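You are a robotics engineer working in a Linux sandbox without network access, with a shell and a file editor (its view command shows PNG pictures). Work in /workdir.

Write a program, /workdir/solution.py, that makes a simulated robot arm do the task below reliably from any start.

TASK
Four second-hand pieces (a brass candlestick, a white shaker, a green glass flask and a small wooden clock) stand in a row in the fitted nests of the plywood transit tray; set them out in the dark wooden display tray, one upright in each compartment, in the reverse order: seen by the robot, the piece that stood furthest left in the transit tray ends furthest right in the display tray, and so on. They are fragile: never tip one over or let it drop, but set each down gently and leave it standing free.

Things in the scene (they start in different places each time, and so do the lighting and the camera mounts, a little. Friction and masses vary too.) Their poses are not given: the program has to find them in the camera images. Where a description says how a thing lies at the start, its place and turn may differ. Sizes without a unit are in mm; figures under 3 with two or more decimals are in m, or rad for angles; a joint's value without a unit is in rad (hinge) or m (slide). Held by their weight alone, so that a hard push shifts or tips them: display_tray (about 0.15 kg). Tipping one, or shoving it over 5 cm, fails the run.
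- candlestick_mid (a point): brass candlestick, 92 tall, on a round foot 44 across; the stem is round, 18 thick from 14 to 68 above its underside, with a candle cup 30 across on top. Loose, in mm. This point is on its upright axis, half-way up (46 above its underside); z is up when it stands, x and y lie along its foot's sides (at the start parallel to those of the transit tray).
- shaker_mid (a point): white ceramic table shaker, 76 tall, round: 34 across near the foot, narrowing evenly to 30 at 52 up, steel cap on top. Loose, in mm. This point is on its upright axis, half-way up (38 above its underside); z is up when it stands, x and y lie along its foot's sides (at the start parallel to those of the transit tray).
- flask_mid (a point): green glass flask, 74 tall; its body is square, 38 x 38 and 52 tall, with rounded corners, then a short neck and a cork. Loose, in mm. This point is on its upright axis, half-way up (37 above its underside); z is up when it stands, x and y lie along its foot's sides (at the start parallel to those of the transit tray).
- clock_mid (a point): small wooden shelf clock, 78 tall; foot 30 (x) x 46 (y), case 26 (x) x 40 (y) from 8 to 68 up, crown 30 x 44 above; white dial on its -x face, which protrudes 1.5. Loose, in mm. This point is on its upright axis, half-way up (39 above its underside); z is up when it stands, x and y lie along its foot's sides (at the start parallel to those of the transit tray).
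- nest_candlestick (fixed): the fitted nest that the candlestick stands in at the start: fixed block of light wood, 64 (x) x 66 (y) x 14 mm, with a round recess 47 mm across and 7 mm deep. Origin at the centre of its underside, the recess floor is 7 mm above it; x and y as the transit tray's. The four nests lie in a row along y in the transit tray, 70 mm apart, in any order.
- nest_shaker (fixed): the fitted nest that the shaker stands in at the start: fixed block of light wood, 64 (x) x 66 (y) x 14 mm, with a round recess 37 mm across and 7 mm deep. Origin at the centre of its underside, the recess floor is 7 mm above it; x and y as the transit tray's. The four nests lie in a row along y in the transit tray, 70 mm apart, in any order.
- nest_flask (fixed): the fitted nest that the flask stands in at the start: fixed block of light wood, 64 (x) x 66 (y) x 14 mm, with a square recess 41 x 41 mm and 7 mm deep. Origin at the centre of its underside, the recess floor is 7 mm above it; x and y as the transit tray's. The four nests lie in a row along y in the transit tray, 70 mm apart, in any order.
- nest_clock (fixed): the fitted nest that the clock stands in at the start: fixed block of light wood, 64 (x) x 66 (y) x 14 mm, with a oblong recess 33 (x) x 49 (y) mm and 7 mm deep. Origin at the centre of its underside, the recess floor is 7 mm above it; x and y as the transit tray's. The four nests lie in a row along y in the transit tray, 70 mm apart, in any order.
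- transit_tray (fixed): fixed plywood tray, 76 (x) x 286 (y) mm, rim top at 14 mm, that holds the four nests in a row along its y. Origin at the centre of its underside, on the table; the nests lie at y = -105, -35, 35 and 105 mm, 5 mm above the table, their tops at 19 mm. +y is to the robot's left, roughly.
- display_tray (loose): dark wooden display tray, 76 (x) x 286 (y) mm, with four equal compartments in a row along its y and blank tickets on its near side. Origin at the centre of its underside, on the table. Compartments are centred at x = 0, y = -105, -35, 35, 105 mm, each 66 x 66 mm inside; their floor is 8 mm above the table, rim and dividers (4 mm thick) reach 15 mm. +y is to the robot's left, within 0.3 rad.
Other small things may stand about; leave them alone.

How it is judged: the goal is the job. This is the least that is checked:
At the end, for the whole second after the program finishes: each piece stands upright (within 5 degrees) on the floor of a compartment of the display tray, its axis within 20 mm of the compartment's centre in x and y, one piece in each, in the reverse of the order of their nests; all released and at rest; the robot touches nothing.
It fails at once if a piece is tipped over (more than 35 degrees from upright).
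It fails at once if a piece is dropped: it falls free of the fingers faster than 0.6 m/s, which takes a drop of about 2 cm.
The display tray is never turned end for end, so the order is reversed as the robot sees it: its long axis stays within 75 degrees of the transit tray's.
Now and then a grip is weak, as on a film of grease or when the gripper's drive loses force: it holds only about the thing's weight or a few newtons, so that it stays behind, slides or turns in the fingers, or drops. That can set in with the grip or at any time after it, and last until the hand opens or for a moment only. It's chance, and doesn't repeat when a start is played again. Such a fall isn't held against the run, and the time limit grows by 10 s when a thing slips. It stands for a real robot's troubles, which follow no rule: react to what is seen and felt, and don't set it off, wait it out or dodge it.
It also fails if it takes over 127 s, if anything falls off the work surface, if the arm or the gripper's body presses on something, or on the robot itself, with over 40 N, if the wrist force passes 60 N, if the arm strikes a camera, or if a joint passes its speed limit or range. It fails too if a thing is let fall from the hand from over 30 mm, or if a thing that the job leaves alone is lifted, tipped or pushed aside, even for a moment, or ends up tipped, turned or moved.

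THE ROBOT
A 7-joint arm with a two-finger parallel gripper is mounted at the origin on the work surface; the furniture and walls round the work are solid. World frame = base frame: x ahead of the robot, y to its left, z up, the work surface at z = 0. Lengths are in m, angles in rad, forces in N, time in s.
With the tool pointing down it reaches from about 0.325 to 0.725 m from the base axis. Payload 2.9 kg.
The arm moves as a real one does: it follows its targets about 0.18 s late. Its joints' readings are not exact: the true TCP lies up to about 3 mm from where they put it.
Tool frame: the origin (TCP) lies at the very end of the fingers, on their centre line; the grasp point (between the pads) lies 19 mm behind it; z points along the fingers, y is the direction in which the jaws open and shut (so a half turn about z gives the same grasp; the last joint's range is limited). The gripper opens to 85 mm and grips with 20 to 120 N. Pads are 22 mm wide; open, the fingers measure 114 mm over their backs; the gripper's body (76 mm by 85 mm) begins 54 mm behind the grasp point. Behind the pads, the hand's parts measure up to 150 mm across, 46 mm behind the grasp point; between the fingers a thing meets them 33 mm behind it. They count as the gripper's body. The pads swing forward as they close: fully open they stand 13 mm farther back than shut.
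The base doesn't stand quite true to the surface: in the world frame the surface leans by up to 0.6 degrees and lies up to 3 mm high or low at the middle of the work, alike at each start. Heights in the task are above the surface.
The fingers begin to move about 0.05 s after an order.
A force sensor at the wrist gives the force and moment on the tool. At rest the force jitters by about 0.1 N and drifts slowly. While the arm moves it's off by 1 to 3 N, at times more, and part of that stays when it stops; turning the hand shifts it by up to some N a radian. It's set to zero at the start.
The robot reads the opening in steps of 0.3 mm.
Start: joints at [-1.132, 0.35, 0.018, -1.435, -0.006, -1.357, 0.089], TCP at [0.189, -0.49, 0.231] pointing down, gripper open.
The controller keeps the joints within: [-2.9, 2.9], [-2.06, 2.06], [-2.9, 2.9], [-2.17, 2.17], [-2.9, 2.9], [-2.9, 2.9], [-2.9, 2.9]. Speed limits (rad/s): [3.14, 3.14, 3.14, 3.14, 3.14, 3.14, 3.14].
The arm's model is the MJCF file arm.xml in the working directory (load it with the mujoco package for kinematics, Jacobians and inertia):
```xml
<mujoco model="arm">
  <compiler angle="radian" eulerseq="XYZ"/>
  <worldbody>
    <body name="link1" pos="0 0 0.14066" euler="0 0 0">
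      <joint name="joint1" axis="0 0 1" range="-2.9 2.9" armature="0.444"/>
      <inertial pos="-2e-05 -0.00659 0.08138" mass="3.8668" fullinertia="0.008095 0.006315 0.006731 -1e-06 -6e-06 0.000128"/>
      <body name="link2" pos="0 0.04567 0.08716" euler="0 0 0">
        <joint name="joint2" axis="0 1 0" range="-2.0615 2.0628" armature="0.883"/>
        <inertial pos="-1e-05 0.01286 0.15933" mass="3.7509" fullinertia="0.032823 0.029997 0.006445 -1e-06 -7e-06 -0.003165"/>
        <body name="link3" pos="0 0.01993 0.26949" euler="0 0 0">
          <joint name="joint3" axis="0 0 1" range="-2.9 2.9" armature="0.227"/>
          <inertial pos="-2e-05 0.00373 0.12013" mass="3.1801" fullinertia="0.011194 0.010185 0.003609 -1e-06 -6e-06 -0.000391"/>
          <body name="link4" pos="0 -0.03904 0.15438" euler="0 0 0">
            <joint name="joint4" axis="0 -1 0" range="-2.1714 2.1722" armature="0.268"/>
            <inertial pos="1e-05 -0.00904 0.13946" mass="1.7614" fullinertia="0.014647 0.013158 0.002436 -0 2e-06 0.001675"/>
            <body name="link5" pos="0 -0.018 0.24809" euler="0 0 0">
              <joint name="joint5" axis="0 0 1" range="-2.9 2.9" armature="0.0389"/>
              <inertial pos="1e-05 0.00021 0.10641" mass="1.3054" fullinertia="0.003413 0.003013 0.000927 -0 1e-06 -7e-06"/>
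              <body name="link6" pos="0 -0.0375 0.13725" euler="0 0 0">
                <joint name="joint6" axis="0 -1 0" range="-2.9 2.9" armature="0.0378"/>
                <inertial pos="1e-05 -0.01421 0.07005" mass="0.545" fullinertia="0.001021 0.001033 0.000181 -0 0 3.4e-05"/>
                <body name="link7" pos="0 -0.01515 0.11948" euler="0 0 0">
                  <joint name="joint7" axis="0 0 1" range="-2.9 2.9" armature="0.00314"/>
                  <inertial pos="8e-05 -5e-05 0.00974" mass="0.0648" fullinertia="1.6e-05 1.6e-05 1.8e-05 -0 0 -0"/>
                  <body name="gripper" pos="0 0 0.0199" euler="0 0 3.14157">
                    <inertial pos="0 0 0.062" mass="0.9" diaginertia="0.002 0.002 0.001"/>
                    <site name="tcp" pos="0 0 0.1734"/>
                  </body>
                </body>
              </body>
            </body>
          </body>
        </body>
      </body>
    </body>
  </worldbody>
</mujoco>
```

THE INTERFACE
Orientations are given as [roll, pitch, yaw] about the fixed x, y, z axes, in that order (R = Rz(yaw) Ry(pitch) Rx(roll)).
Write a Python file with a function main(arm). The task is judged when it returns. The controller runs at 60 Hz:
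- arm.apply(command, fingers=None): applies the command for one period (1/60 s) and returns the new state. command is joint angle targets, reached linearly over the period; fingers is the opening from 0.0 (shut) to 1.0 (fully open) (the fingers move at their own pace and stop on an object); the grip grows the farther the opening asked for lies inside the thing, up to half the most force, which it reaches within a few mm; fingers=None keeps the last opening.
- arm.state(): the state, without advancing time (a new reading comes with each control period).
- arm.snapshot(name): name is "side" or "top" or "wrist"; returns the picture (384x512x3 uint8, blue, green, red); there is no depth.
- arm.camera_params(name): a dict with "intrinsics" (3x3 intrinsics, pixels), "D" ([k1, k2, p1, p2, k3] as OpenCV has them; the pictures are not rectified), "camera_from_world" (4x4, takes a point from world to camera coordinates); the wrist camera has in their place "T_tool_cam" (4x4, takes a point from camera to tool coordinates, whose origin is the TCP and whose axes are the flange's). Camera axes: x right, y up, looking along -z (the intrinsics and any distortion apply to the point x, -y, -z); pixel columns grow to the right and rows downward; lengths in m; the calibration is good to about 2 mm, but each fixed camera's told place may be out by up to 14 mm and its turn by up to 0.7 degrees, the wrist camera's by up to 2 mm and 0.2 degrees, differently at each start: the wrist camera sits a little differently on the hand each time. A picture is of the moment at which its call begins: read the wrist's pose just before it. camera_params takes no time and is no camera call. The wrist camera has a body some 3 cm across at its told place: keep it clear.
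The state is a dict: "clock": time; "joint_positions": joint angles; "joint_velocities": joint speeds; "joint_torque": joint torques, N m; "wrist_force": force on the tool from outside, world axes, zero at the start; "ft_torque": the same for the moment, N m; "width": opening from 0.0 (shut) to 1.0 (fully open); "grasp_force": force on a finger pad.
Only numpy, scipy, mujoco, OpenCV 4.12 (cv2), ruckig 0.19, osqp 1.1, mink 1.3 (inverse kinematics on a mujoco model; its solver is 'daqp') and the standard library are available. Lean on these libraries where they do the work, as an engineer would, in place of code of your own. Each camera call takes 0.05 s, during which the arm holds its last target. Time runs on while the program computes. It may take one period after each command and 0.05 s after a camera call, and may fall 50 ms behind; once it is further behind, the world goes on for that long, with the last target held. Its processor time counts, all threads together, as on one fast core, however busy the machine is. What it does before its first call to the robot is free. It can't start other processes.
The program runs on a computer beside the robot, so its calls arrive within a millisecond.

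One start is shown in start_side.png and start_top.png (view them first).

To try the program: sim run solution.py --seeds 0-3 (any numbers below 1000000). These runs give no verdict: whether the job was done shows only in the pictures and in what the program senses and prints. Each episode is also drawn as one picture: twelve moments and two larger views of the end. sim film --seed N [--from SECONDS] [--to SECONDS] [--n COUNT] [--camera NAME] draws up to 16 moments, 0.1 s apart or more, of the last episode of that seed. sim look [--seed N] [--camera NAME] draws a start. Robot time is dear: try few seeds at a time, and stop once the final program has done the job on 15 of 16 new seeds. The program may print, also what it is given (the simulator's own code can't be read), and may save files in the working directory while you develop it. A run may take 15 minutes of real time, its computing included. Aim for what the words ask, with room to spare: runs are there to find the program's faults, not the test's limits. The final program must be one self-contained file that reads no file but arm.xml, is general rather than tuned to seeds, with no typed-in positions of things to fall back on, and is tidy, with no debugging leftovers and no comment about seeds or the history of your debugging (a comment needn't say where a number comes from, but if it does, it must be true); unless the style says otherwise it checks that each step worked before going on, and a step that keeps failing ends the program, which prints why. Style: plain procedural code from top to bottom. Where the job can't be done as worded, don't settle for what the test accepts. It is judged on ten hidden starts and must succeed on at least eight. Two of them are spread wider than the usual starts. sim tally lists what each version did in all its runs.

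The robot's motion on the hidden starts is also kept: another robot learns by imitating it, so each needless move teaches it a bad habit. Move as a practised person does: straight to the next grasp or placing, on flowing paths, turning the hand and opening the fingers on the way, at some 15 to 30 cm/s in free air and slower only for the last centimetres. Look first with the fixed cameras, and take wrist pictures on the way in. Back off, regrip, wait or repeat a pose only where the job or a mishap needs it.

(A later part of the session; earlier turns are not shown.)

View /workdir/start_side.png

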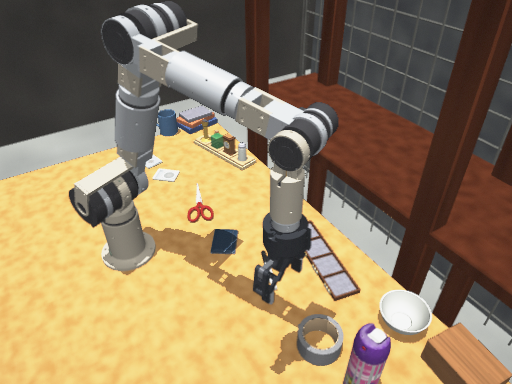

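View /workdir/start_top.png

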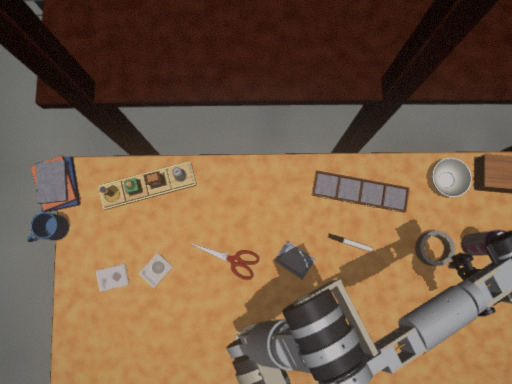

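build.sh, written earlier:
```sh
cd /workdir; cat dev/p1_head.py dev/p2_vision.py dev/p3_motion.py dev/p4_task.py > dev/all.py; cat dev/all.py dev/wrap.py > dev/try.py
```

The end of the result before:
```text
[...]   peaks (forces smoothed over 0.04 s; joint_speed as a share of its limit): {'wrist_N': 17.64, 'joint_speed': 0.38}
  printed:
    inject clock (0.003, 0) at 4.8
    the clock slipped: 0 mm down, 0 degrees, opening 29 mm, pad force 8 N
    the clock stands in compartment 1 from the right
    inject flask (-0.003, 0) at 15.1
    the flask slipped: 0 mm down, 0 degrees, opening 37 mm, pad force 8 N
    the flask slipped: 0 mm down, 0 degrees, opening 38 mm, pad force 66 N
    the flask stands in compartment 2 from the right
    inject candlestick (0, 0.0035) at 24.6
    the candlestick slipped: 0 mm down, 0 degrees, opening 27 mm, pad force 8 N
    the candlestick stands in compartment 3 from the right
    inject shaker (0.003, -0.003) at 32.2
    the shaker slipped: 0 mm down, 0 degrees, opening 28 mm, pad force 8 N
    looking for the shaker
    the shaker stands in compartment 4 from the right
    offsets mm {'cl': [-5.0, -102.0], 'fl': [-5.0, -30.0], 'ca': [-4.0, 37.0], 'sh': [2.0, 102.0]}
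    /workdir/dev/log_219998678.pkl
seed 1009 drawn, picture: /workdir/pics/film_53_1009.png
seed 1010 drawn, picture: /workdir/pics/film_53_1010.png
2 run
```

```bash
cd /workdir; sh dev/build.sh; cat dev/all.py; cat dev/replay.py; cat dev/wrap.py
```

View /workdir/pics/film_53_1010.png

```text
"""Move four pieces from the transit tray to the display tray, in reverse order.

The top camera gives the rough poses of both trays and the order of the pieces; wrist pictures
taken on the way refine them. Each piece is carried low, round those still standing, and set
down by touch. One that slips is set down, or found where it fell, and gripped afresh.

A pose is [x, y, z, yaw] in the world frame. The hand always points down.
"""
from itertools import permutations
from types import SimpleNamespace

import cv2
import mink
import mujoco
import numpy as np
import ruckig
from scipy.optimize import least_squares
from scipy.sparse.csgraph import dijkstra
from scipy.spatial.transform import Rotation

cv2.setNumThreads(1)


# ---------------------------------------------------------------- the things

TRAY_HALF = np.array([0.038, 0.143])
SLOTS = (-0.105, -0.035, 0.035, 0.105)      # along a tray, from the robot's right to its left
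NEST_FLOOR, NEST_TOP, TRANSIT_RIM = 0.012, 0.019, 0.014
DISPLAY_FLOOR, DISPLAY_RIM, FELT_HALF = 0.008, 0.015, 0.032

# Hues in wrist pictures: log(green / red), log(blue / red), and how far they may stray.
GLASS, CORK, WALNUT = (0.22, -0.08, 0.65), (-0.26, -0.65, 0.35), (-0.36, -0.76, 0.33)
BRASS, GREY = (-0.22, -0.87, 0.35), (-0.02, -0.08, 0.45)


def disc(across, z):
    """The rim of a level disc; sizes in mm."""
    angles = np.linspace(0, 2 * np.pi, 20, endpoint=False)
    return np.column_stack([across / 2 * np.cos(angles), across / 2 * np.sin(angles), [z] * 20]) / 1000


def block(x, y, low, high, corner=0):
    """The vertices of an upright block with rounded corners; sizes in mm."""
    return np.vstack([disc(2 * corner, z)[::2] + [i * (x / 2 - corner) / 1000, j * (y / 2 - corner) / 1000, 0]
                      for z in (low, high) for i in (-1, 1) for j in (-1, 1)])


def cone(*discs):
    return np.vstack([disc(across, z) for across, z in discs])


# grip: height of the finger tips above the underside; width: of the piece between the jaws;
# tint: its hue in the top picture less the table's; parts: convex shapes from the bottom up,
# with their hues (None: the part shows no dependable outline).
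PIECES = {
    "candlestick": SimpleNamespace(
        grip=0.064, width=0.030, square=False, tint=(0.12, 0.20),
        parts=[(cone((44, 0), (44, 5)), BRASS), (cone((18, 5), (18, 64)), BRASS),
               (cone((22, 64), (30, 90)), None), (disc(17.5, 92), GREY)]),
    "shaker": SimpleNamespace(
        grip=0.038, width=0.031, square=False, tint=(0.25, 0.66),
        parts=[(cone((34, 2), (30, 52), (30, 62), (22, 72), (10, 76)), GREY)]),
    "flask": SimpleNamespace(
        grip=0.029, width=0.038, square=True, tint=(0.53, 0.64),
        parts=[(block(38, 38, 1, 50, corner=4), GLASS), (cone((15, 66), (15, 74)), CORK)]),
    "clock": SimpleNamespace(
        grip=0.045, width=0.030, square=True, tint=(-0.03, 0.10),
        parts=[(block(30, 46, 0, 8), WALNUT), (block(26, 40, 8, 68), WALNUT),
               (block(30, 44, 68, 73), WALNUT)]),
}


def to_world(pose, points):
    c, s = np.cos(pose[3]), np.sin(pose[3])
    return np.asarray(points) @ np.array([[c, s, 0], [-s, c, 0], [0, 0, 1]]) + pose[:3]


def to_local(pose, points):
    c, s = np.cos(pose[3]), np.sin(pose[3])
    return (np.asarray(points) - pose[:3]) @ np.array([[c, -s, 0], [s, c, 0], [0, 0, 1]])


def shifted(pose, offset):
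    """The pose moved along its own axes."""
    return np.append(to_world(pose, offset), pose[3])


def at_height(pose, z):
    return np.array([pose[0], pose[1], z, pose[3]])


def apart(a, b):
    return np.linalg.norm(a[:2] - b[:2])


def square_grid(reach, pitch):
    """Level offsets out to reach in x and y."""
    steps = np.arange(-round(reach / pitch), round(reach / pitch) + 1) * pitch
    return np.stack(np.meshgrid(steps, steps, [0]), -1).reshape(-1, 3)


# ---------------------------------------------------------------- pictures

GREEN, BLUE, BRIGHT = range(3)              # channels of a view: log g/r, log b/r, log brightness
LOG = np.log(np.arange(256, dtype=np.float32) + 6)
TO_CHANNELS = np.array([[0, 1, -1], [1, 0, -1], [1 / 3, 1 / 3, 1 / 3]])


def make_view(picture, params, camera_from_world):
    """A picture as colour ratios, which shadows hardly change, with its camera's geometry."""
    colour = cv2.transform(cv2.LUT(picture, LOG), TO_CHANNELS)
    return SimpleNamespace(colour=cv2.GaussianBlur(colour, (3, 3), 0.6),
                           K=params["intrinsics"], D=params["D"],
                           T=np.diag([1, -1, -1, 1]) @ camera_from_world,
                           eye=np.linalg.inv(camera_from_world)[:3, 3])


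def project(view, points):
    """Pixels of world points. Unlike cv2.projectPoints it spends no time on Jacobians."""
    p = points @ view.T[:3, :3].T + view.T[:3, 3]
    x, y = p[..., 0] / p[..., 2], p[..., 1] / p[..., 2]
    k1, k2, p1, p2, k3 = view.D
    r2 = x * x + y * y
    radial = 1 + r2 * (k1 + r2 * (k2 + r2 * k3))
    u = x * radial + 2 * p1 * x * y + p2 * (r2 + 2 * x * x)
    v = y * radial + 2 * p2 * x * y + p1 * (r2 + 2 * y * y)
    return np.stack([view.K[0, 0] * u + view.K[0, 2], view.K[1, 1] * v + view.K[1, 2]], -1)


def sample(view, points):
    """Colours at a 2-D array of world points; NaN outside the picture."""
    return cv2.remap(view.colour, project(view, points).astype(np.float32), None, cv2.INTER_LINEAR,
                     borderValue=(np.nan,) * 3)


def without(view, shapes):
    """The view with some convex shapes blanked out."""
    colour = view.colour.copy()
    for vertices in shapes:
        pixels = project(view, vertices)
        if (vertices @ view.T[2, :3] + view.T[2, 3]).min() > 0 and np.abs(pixels).max() < 5000:
            cv2.fillConvexPoly(colour, cv2.convexHull(pixels.astype(np.int32)), (np.nan,) * 3)
    return SimpleNamespace(**{**vars(view), "colour": colour})


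def best_of(candidates, scores):
    """The middle of the candidates that score about as well as the best one, near it."""
    best = candidates[scores.argmax()]
    near = np.abs(candidates - best).max(1) < 0.005
    weights = (np.clip(scores - 0.9 * scores.max(), 0, None) + 1e-12) * near
    return weights @ candidates / weights.sum()


# ---------------------------------------------------------------- seeing the trays

def box_edges(eye, centre_y, half, low, high, hollow, colour_step):
    """The visible outline of a box or a box-shaped hollow, as rows of
    point, outward normal and the step in colour from outside to inside."""
    rows = []
    for axis, sign in ((0, -1), (0, 1), (1, -1), (1, 1)):
        normal = np.eye(3)[axis] * sign
        span = half[1 - axis] - 0.006
        along = np.linspace(-span, span, int(span / 0.004))
        points = normal * half[axis] + np.outer(along, np.eye(3)[1 - axis]) + [0, centre_y, 0]
        eye_outside = (eye - points[0]) @ normal > 0
        points[:, 2] = low if eye_outside != hollow else high
        rows.append(np.hstack([points, np.tile([*normal, *colour_step], (len(points), 1))]))
    return np.vstack(rows)


def transit_edges(eye):
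    return box_edges(eye, 0, TRAY_HALF, 0, TRANSIT_RIM, False, [0, 0.12, 0])


def display_edges(eye):
    felt = [box_edges(eye, y, [FELT_HALF] * 2, DISPLAY_FLOOR, DISPLAY_RIM, True, [0.15, 0.25, 0]) for y in SLOTS]
    return np.vstack(felt + [box_edges(eye, 0, TRAY_HALF, 0, DISPLAY_RIM, False, [0, 0, -0.4])])


def in_steps(colours, edges):
    """Colours (edge, sample, channel) in units of each edge's expected step."""
    step = edges[:, 6:]
    return np.einsum("esc,ec->es", colours, step / np.square(step).sum(1, keepdims=True))


def match_tray(view, pose, edges_of, shifts):
    """For each shift of a tray, the share of its edges that the picture bears out."""
    edges = edges_of(to_local(pose, view.eye))[::2]
    inside, outside = (sample(view, to_world(pose, edges[:, :3] + gap * edges[:, 3:6])[:, None] + shifts)
                       for gap in (-0.0025, 0.0025))
    return np.nan_to_num(np.clip(in_steps(inside - outside, edges), -1, 1)).mean(0)


def fit_tray(view, guess, edges_of, spread):
    """Fit a tray's edges to the picture, near a guess that is good to about spread.
    Returns the pose, or None if too few of the edges in view agree with it."""
    pose = guess
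    edges = edges_of(to_local(pose, view.eye))
    for reach in (0.007, 0.004):
        offsets = np.linspace(-reach, reach, 29)
        across = to_world(pose, edges[:, None, :3] + offsets[:, None] * edges[:, None, 3:6])
        profile = in_steps(sample(view, across), edges)
        in_view = np.isfinite(profile).all(1)
        fall = np.nan_to_num(profile[:, :-6] - profile[:, 6:])
        peak = fall.max(1, keepdims=True)
        found = in_view & (peak[:, 0] > 0.35)
        if found.sum() < 20:
            return None
        near_peak = np.abs(np.arange(fall.shape[1]) - fall.argmax(1)[:, None]) <= 6
        weight = (np.clip(fall - 0.6 * peak, 0, None) * near_peak)[found]
        seen = project(view, np.einsum("es,esc->ec", weight / weight.sum(1)[:, None], across[found, 3:-3]))
        points, normals = edges[found, :3], edges[found, 3:6]
        tangent = (project(view, to_world(pose, points + 1e-3 * np.cross(normals, [0, 0, 1])))
                   - project(view, to_world(pose, points)))
        normal = tangent[:, ::-1] * [1, -1] / np.linalg.norm(tangent, axis=1, keepdims=True)

        def misfit(p):
            errors = ((project(view, to_world(p, points)) - seen) * normal).sum(1)
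            return np.concatenate([errors, (p - guess) / spread])

        result = least_squares(misfit, pose, loss="soft_l1", x_scale=1e-3, max_nfev=8)
        pose = result.x
    agreeing = (np.abs(result.fun[:-4]) < 2.5).sum()
    return pose if agreeing > 0.5 * in_view.sum() else None


# ---------------------------------------------------------------- seeing the pieces

SEEN, FOUND = 0.5, 0.65                     # share of outline that shows a piece: where expected, anywhere
PIVOT = np.array([0, 0, 0.015])             # about where a piece turns between the pads


def outline(view, name, place):
    """Points just inside and just outside a piece's outline, in its own frame, and the hue inside.
    place takes points from the piece's frame to the world."""
    origin = place(np.zeros(3))
    eye = (place(np.eye(3)) - origin) @ (view.eye - origin)
    parts = PIECES[name].parts
    pixels = [project(view, place(vertices)).astype(np.float32) for vertices, _ in parts]
    hulls = [cv2.convexHull(p, returnPoints=False)[:, 0] for p in pixels]
    rows = []
    for i, (vertices, hue) in enumerate(parts):
        if hue is None:
            continue
        ring = vertices[np.append(hulls[i], hulls[i][0])]
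        sides = np.diff(ring, axis=0)
        length = np.append(0, np.linalg.norm(sides, axis=1).cumsum())
        marks = np.arange(0.001, length[-1], 0.003)
        points = np.column_stack([np.interp(marks, length, axis) for axis in ring.T])
        gaps = np.cross(sides[np.searchsorted(length, marks) - 1], points - eye)
        gaps *= np.sign(((points - vertices.mean(0)) * gaps).sum(1, keepdims=True))
        gaps *= 0.0015 / np.linalg.norm(gaps, axis=1, keepdims=True)
        covers = [pixels[j][hulls[j]] for j in range(len(parts)) if j > i or (j < i and parts[j][1] == hue)]
        for point, gap, pixel in zip(points, gaps, project(view, place(points + gaps))):
            if all(cv2.pointPolygonTest(cover, pixel, False) < 0 for cover in covers):
                rows.append((point - gap, point + gap, hue))
    return [np.array(column) for column in zip(*rows)]


def match_outline(view, inside, outside, hues):
    """For points given as (point, candidate, xyz): the share of each candidate's outline
    that has the piece's hue inside and another hue outside."""
    inner, outer = (np.minimum(sample(view, points), np.float32([GLASS[0], 9, 9])) for points in (inside, outside))
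    weights = np.float32([4, 1, 0.06])
    hues = np.float32(hues)[:, None]
    stray = np.sqrt(np.square(inner[..., :2] - hues[..., :2]) @ weights[:2]) / hues[..., 2]
    contrast = np.sqrt(np.square(inner - outer) @ weights)
    return np.nan_to_num(np.clip(2.2 - 2 * stray, 0, 1) * np.clip((contrast - 0.03) / 0.1, 0, 1)).mean(0)


def match_piece(view, name, pose, shifts):
    """How well an upright piece fits the picture at each shift from pose."""
    inside, outside, hues = outline(view, name, lambda points: to_world(pose, points))
    return match_outline(view, to_world(pose, inside)[:, None] + shifts,
                         to_world(pose, outside)[:, None] + shifts, hues)


def locate_piece(view, name, guess, reach=0.008):
    """The pose of a piece that stands within reach of guess, or None."""
    shifts = square_grid(reach, 0.001)
    scores = match_piece(view, name, guess, shifts)
    return guess + np.append(best_of(shifts, scores), 0) if scores.max() > SEEN else None


def match_held(view, name, offset, slides, tilts):
    """How well the held piece, gripped at offset in the hand, fits the picture after it has
    slid down by each of slides and turned about the jaws' axis by the matching one of tilts."""
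    inside, outside, hues = outline(view, name, lambda points: to_world(view.hand, points + offset))
    turns = Rotation.from_rotvec(np.outer(tilts, [1, 0, 0])).as_matrix()
    drops = np.outer(slides, [0, 0, 1])
    inside, outside = (
        to_world(view.hand, np.einsum("cij,pcj->pci", turns, (points + offset - PIVOT)[:, None] - drops,
                                      optimize=True) + PIVOT)
        for points in (inside, outside))
    return match_outline(view, inside, outside, hues)


# ---------------------------------------------------------------- the first look, from above

CELL = 0.003
PLAN = np.stack(np.meshgrid(np.arange(0.15, 0.75, CELL), np.arange(-0.75, 0.75, CELL), [DISPLAY_RIM],
                            indexing="ij"), -1)[:, :, 0]
TRAY_YAWS = np.arange(-0.56, 0.57, 0.035)
ROUGH = np.array([0.02, 0.02, 1e-5, 0.1])           # spread of a first guess; its height is not fitted


def beyond_tray(tray, points):
    """How far points lie outside a tray's outline; negative inside."""
    return (np.abs(to_local(tray, points)[..., :2]) - TRAY_HALF).max(-1)


def find_display(view, tint):
    """Four grey squares in a row, on a ground that isn't grey."""
    grey = np.clip(tint[..., BLUE], 0, 0.6)
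    patch = np.stack(np.meshgrid(np.arange(-42, 43), np.arange(-56, 57), [0], indexing="ij"), -1)[:, :, 0] * CELL
    matches = []
    for yaw in TRAY_YAWS:
        tray = np.array([0, 0, 0, yaw])
        x, y, _ = np.moveaxis(to_local(tray, patch), -1, 0)
        felt = (np.abs(x) < FELT_HALF) & (np.abs(y[..., None] - SLOTS).min(-1) < FELT_HALF)
        around = (beyond_tray(tray, patch) < 0.012) & ~felt
        scores = cv2.filter2D(grey, -1, np.float32(felt / felt.sum() - around / around.sum()))
        matches.append((scores.max(), *PLAN.reshape(-1, 3)[scores.argmax(), :2], 0, yaw))
    display = fit_tray(view, np.array(max(matches)[1:]), display_edges, ROUGH)
< truncated lines 325-635 >
...s[:, None], nodes[None], 60)
    lengths = np.linalg.norm(nodes[:, None, :2] - nodes[None, :, :2], axis=-1)
    cost, towards_goal = dijkstra((lengths + 0.02) * is_free(lines).all(0), indices=1, return_predecessors=True)
    if np.isinf(cost[0]):
        return None
    way = [0]
    while way[-1] != 1:
        way.append(towards_goal[way[-1]])
    covered = np.append(0, lengths[way[:-1], way[1:]].cumsum())
    return np.column_stack([nodes[way], start[3] + (goal[3] - start[3]) * covered / (covered[-1] + 1e-9)])


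def refuge(start, goal):
    """The first spot of bare table on the way from start to goal, or None."""
    way = low_route(start, goal)
    if way is None:
        return None
    spots = np.vstack([np.linspace(a, b, 60) for a, b in zip(way, way[1:])])
    bare = np.minimum(*(beyond_tray(tray, spots[:, :3]) for tray in (scene.transit, scene.display))) > 0.032
    if not bare.any():
        return None
    spot = spots[bare.argmax()]
    return at_height(spot, ground(spot[None, :3])[0])


# ---------------------------------------------------------------- the piece in the hand

SLIDES, TILTS = (a.ravel() for a in np.meshgrid(np.arange(-0.004, 0.041, 0.002), np.arange(-0.5, 0.51, 0.05)))
FIRM = 35                                   # pad force of a sound grip
EMPTY = 0.008                               # opening below which nothing is held


def foot(hold):
    """The middle of the held piece's underside, in the hand's frame."""
    turn = Rotation.from_rotvec([hold.tilt, 0, 0])
    return turn.apply(hold.offset - PIVOT - [0, 0, hold.slide]) + PIVOT


def hand_for(hold, pose, above=0.0):
    """The hand's pose that puts the held piece this far above pose."""
    return shifted(pose, [0, 0, above] - foot(hold))


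def is_sound(hold):
    return hold.force > FIRM and hold.slide < 0.011 and abs(hold.tilt) < 0.12


def felt_slip(hold):
    return robot.state["grasp_force"] < 0.6 * hold.force - 0.5 or abs(width() - hold.width) > 0.0012


def seen_slip(view, hold):
    """Whether the piece has moved in the fingers. If it has, hold gets its new place."""
    scores = match_held(view, hold.name, hold.offset, SLIDES, TILTS)
    unmoved = (np.abs(SLIDES - hold.slide) < 0.003) & (np.abs(TILTS - hold.tilt) < 0.06)
    if scores.max() < scores[unmoved].max() + 0.1:
        return False
    hold.slide, hold.tilt = SLIDES[scores.argmax()], TILTS[scores.argmax()]
    return True


def take_stock(hold):
    """Stop after a slip and see how the piece is held now. False if it is gone."""
    brake()
    wait(0.4, lambda: width() < EMPTY or robot.state["grasp_force"] > 0.5)
    if width() < EMPTY:
        print(f"the {hold.name} has left the fingers")
        return False
    wait(0.1)
    seen_slip(wrist_view(), hold)
    hold.width, hold.force = width(), robot.state["grasp_force"]
    print(f"the {hold.name} slipped: {hold.slide * 1000:.0f} mm down, {np.degrees(hold.tilt):.0f} degrees,"
          f" opening {hold.width * 1000:.0f} mm, pad force {hold.force:.0f} N")
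    return width() > EMPTY


# ---------------------------------------------------------------- the steps of the job

CLEAR = 0.125                               # height of the finger tips, or a foot, over the tallest piece
LOOK = 0.16                                 # height of the finger tips for a wider view
CARRY = 0.038                               # height of a carried piece's underside
SPARE = 0.026                               # opening beyond a piece's width
ATTEMPTS = 5


def go_to_transit(name):
    """Head for the first piece, and find the transit tray with the wrist camera on the way."""
    set_fingers(PIECES[name].width + SPARE)
    cross_to(at_height(scene.standing[name], LOOK))
    near_end = shifted(scene.transit, [0, SLOTS[0], 0])
    run(lambda: apart(hand_pose(), near_end) < 0.08 or hand_pose()[1] > near_end[1], early=RAMP)
    if not sight_transit(wrist_view()):
        run()
        if not sight_transit(wrist_view()):
            raise RuntimeError("the wrist camera doesn't find the transit tray")
    correct(at_height(scene.standing[name], LOOK))


def reach_for(name):
    """Bring the open fingers round a piece, aiming by a picture on the way down. True if done."""
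    piece = PIECES[name]
    set_fingers(piece.width + SPARE)
    if apart(robot.goal, scene.standing[name]) > 0.012:
        if robot.goal[2] < CLEAR - 0.001:
            move(at_height(robot.goal, CLEAR), NEAR)
        cross_to(at_height(scene.standing[name], CLEAR))
    move(shifted(scene.standing[name], [0, 0, piece.grip]), NEAR)
    if run(bumped, early=0.5):
        return False
    view = wrist_view()
    if name in scene.nested:
        refine_transit(view)
    pose = locate_piece(view, name, scene.standing[name])
    if pose is None:
        return False
    scene.standing[name] = pose
    correct(shifted(pose, [0, 0, piece.grip]))
    return not run(bumped, early=0.15)


def grip(name):
    """Close the fingers on a piece. Returns how it is held, or None if the grip is not sound."""
    piece = PIECES[name]
    set_fingers(0, 0.07)
    wait(1.0, lambda: robot.state["grasp_force"] > FIRM or robot.opening < piece.width - 0.015)
    run()
    restart_plan(robot.goal)
    view = wrist_view()
    pose = locate_piece(view, name, at_height(view.hand, scene.standing[name][2]))
    if pose is None or robot.state["grasp_force"] < FIRM or abs(width() - piece.width) > 0.006:
        print(f"no sound grip on the {name}")
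        return None
    scene.standing[name] = pose
    return SimpleNamespace(name=name, offset=to_local(view.hand, pose[:3]), slide=0.0, tilt=0.0,
                           width=width(), force=robot.state["grasp_force"])


def lift(hold):
    """Start the piece upwards. True if it comes along."""
    start = robot.goal
    move(at_height(start, CARRY - foot(hold)[2]), LIFT, ramp=0.25)
    run(lambda: felt_slip(hold) or hand_pose()[2] > start[2] + 0.006)
    return not (felt_slip(hold) or seen_slip(wrist_view(), hold) or felt_slip(hold))


def travel(hold, goal, speed):
    """Carry the piece to above goal(), watching it and the display tray. False if it slips."""
    here = shifted(robot.goal, foot(hold))
    way, height = low_route(here, goal()), CARRY
    if way is None:
        way, height = [here, goal()], CLEAR
    for k, corner in enumerate(way):
        move(hand_for(hold, at_height(corner, height)), speed, overlap=RAMP if k != 1 else 0.3)
    for early in np.arange(0.5, max(robot.end - robot.time - 0.1, 0.6), 0.4)[::-1]:
        if run(lambda: felt_slip(hold) or bumped(), early):
            return False
        view = wrist_view()
        if seen_slip(view, hold):
            return False
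        if beyond_tray(scene.display, view.hand[:3]) < 0.08:
            refine_display(view, hold)
            correct(hand_for(hold, at_height(goal(), height)))
    return True


def set_down(hold, goal):
    """Lower the piece until it is felt to stand at goal(). False if it leaves the fingers first."""
    hover = hand_for(hold, goal(), 0.008)
    move(at_height(hover, min(hover[2], robot.goal[2])), NEAR, overlap=0.4, ramp=0.4)
    if run(lambda: felt_slip(hold) or bumped(), early=0.17):
        brake()
    elif beyond_tray(scene.display, goal()[:3]) < 0:
        refine_display(wrist_view(), hold)
        correct(at_height(hand_for(hold, goal()), robot.goal[2]))

    forces = [robot.state["wrist_force"][2]]

    def pressing():
        return robot.state["wrist_force"][2] > np.median(forces[-20:]) + 2

    def stopped():
        if pressing() or bumped() or width() < EMPTY:
            return True
        forces.append(robot.state["wrist_force"][2])
        return False

    # In a weak grip the piece slides back unfelt, so the hand goes just past the height it gripped at.
    beyond = 0.01 if robot.state["grasp_force"] > FIRM else 0.003
    lowest = at_height(robot.goal, goal()[2] - hold.offset[2] - beyond)
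    for _ in range(ATTEMPTS):
        move(lowest, TOUCH, overlap=np.inf, ramp=0.15)
        if not run(stopped):
            break
        restart_plan(hand_pose() + [0, 0, 0.0007, 0])
        wait(0.07)
        if stopped():
            break
    return width() > EMPTY


def carry(hold, slot):
    """Take the held piece to its compartment or, if the grip fails, to the nearest safe spot.
    Returns where it was set down, or None if it was lost."""
    source = scene.standing.pop(hold.name)
    scene.nested.pop(hold.name, None)
    if not lift(hold):
        if not take_stock(hold):
            return None
        if not (is_sound(hold) and lift(hold)):
            brake()
            hold.tilt = 0.0                 # so the hand goes back to just where it gripped
            return source if set_down(hold, lambda: source) else None

    spot, speed = None, LADEN

    def goal():
        return compartment(slot) if spot is None else spot

    for _ in range(ATTEMPTS):
        if travel(hold, goal, speed):
            break
        if not take_stock(hold):
            return None
        if not is_sound(hold):
            here = shifted(robot.goal, foot(hold))
            spot, speed = refuge(here, compartment(slot)), NEAR
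            if spot is not None and apart(spot, here) < 0.005:
                # A piece leaning on the table comes upright as the hand moves over its foot.
                if here[2] < spot[2] + 0.005:
                    hold.tilt = 0.0
                break
    else:
        raise RuntimeError(f"the {hold.name} keeps slipping")
    if spot is None and not scene.display_seen:
        raise RuntimeError("the wrist camera doesn't find the display tray")
    return goal() if set_down(hold, goal) else None


def release(name, spare=SPARE, rate=0.1):
    robot.opening = max(robot.opening, width() - 0.004)
    set_fingers(PIECES[name].width + spare, rate)
    wait(1.0, lambda: width() > PIECES[name].width + spare / 2)


def loosen(name):
    """Get ready for a new grip, with the fingers so close that a piece on an edge can't topple."""
    release(name, 0.007, 0.04)
    move(at_height(robot.goal, scene.standing[name][2] + PIECES[name].grip), LIFT, ramp=0.25)
    run(bumped)
    brake()


def look_around(name, last_known):
    """Rise and search for a piece that is not where it should be."""
    print(f"looking for the {name}")
    brake()
    move(at_height(robot.goal, LOOK), NEAR)
    move(at_height(last_known, LOOK), NEAR)
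    set_fingers(STROKE)
    run()
    view = wrist_view()
    scene.nested.pop(name, None)
    scene.standing.pop(name, None)
    refine_display(view)
    turns = np.arange(-0.72, 0.73, 0.12) if PIECES[name].square else [0]
    matches = []
    for tile in square_grid(0.048, 0.048):
        centre = at_height(last_known, 0) + np.append(tile, 0)
        shifts = square_grid(0.024, 0.002)
        shifts[:, 2] = ground(centre[:3] + shifts)
        for turn in turns:
            scores = match_piece(view, name, centre + [0, 0, 0, turn], shifts)
            matches.append((scores.max(), *centre + np.append(shifts[scores.argmax()], turn)))
    score, *pose = max(matches)
    if score < FOUND:
        raise RuntimeError(f"the {name} is not to be seen standing upright")
    scene.standing[name] = np.array(pose)


def withdraw(name):
    """Rise from a piece just set down, and see on the way that it stands."""
    move(at_height(robot.goal, CLEAR), NEAR)
    run(early=RAMP + 0.09)
    pose = locate_piece(wrist_view(), name, scene.standing[name])
    if pose is None:
        look_around(name, scene.standing[name])
    else:
        scene.standing[name] = pose


def stands_in(name, slot):
    return np.abs(to_local(compartment(slot), scene.standing[name][:3])[:2]).max() < 0.01


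def transfer(name, slot):
    """Get a piece from where it stands into a compartment."""
    between_fingers = False
    for _ in range(ATTEMPTS):
        if not (between_fingers or reach_for(name)):
            look_around(name, scene.standing[name])
            continue
        between_fingers = False
        hold = grip(name)
        if hold is None:
            release(name, rate=0.04)
            continue
        spot = carry(hold, slot)
        if spot is None:
            release(name)
            look_around(name, robot.goal)
        else:
            scene.standing[name] = spot
            if stands_in(name, slot):
                release(name)
                withdraw(name)
            else:
                loosen(name)
                between_fingers = True
        if stands_in(name, slot):
            print(f"the {name} stands in compartment {slot + 1} from the right")
            return
    raise RuntimeError(f"the {name} is not in place after {ATTEMPTS} attempts")


def main(arm):
    robot.arm = arm
    try:
        params = arm.camera_params("top")
        scene.transit, scene.display, order, scene.room = survey(
            make_view(arm.snapshot("top"), params, params["camera_from_world"]))
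        scene.nested = {name: slot for slot, name in enumerate(order)}
        set_transit(scene.transit)

        robot.state = arm.state()
        posture.update(robot.state["joint_positions"])
        restart_plan(hand_pose())

        # The piece farthest from the display tray goes first, so that none is carried past a placed one.
        slots = [0, 1, 2, 3] if scene.transit[1] < scene.display[1] else [3, 2, 1, 0]
        go_to_transit(order[slots[0]])
        for slot in slots:
            transfer(order[slot], 3 - slot)
        run()
    except RuntimeError as error:
        print(f"stopped: {error}")
        if robot.legs:
            brake()
import pickle,sys
exec(open('dev/all.py').read())
np.set_printoptions(precision=4,suppress=True,linewidth=170)
log,pics=pickle.load(open(sys.argv[1],'rb'))
cams={p[0]:p[3] for p in pics};I=[0,0]
class R:
    def apply(s,q,f): I[0]+=1;return log[min(I[0],len(log))-1][2]
    def state(s): return log[0][2]
    def camera_params(s,n): return cams[n]
    def snapshot(s,n): I[1]+=1;return pics[I[1]-1][2]
def trace(n):
    f=globals()[n]
    def g(*a,**k):
        r=f(*a,**k);print('  pic',I[1]-2,n,[x for x in a if isinstance(x,str)],('%.2f'%r.max() if n.startswith('match') else r));return r
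    globals()[n]=g
for n in sys.argv[2:]: trace(n)
main(R())

_main=main
def main(arm):
    import pickle,time
    log=[];pics=[]
    class W:
        def apply(s,q,f=None):
            st=arm.apply(q,f);log.append((np.array(q),f,st,planned(robot.time)[0]));return st
        def state(s): return arm.state()
        def camera_params(s,n): return arm.camera_params(n)
        def snapshot(s,n):
            st=arm.state();im=arm.snapshot(n);pics.append((n,st,im,arm.camera_params(n)));return im
    try: _main(W())
    finally:
        print('offsets mm',{n[:2]:np.round(to_local(scene.display,p[:3])[:2]*1000).tolist() for n,p in scene.standing.items()})
        f='/workdir/dev/log_%d.pkl'%(time.time()*1000%1e9);pickle.dump((log,pics),open(f,'wb'));print(f)
```

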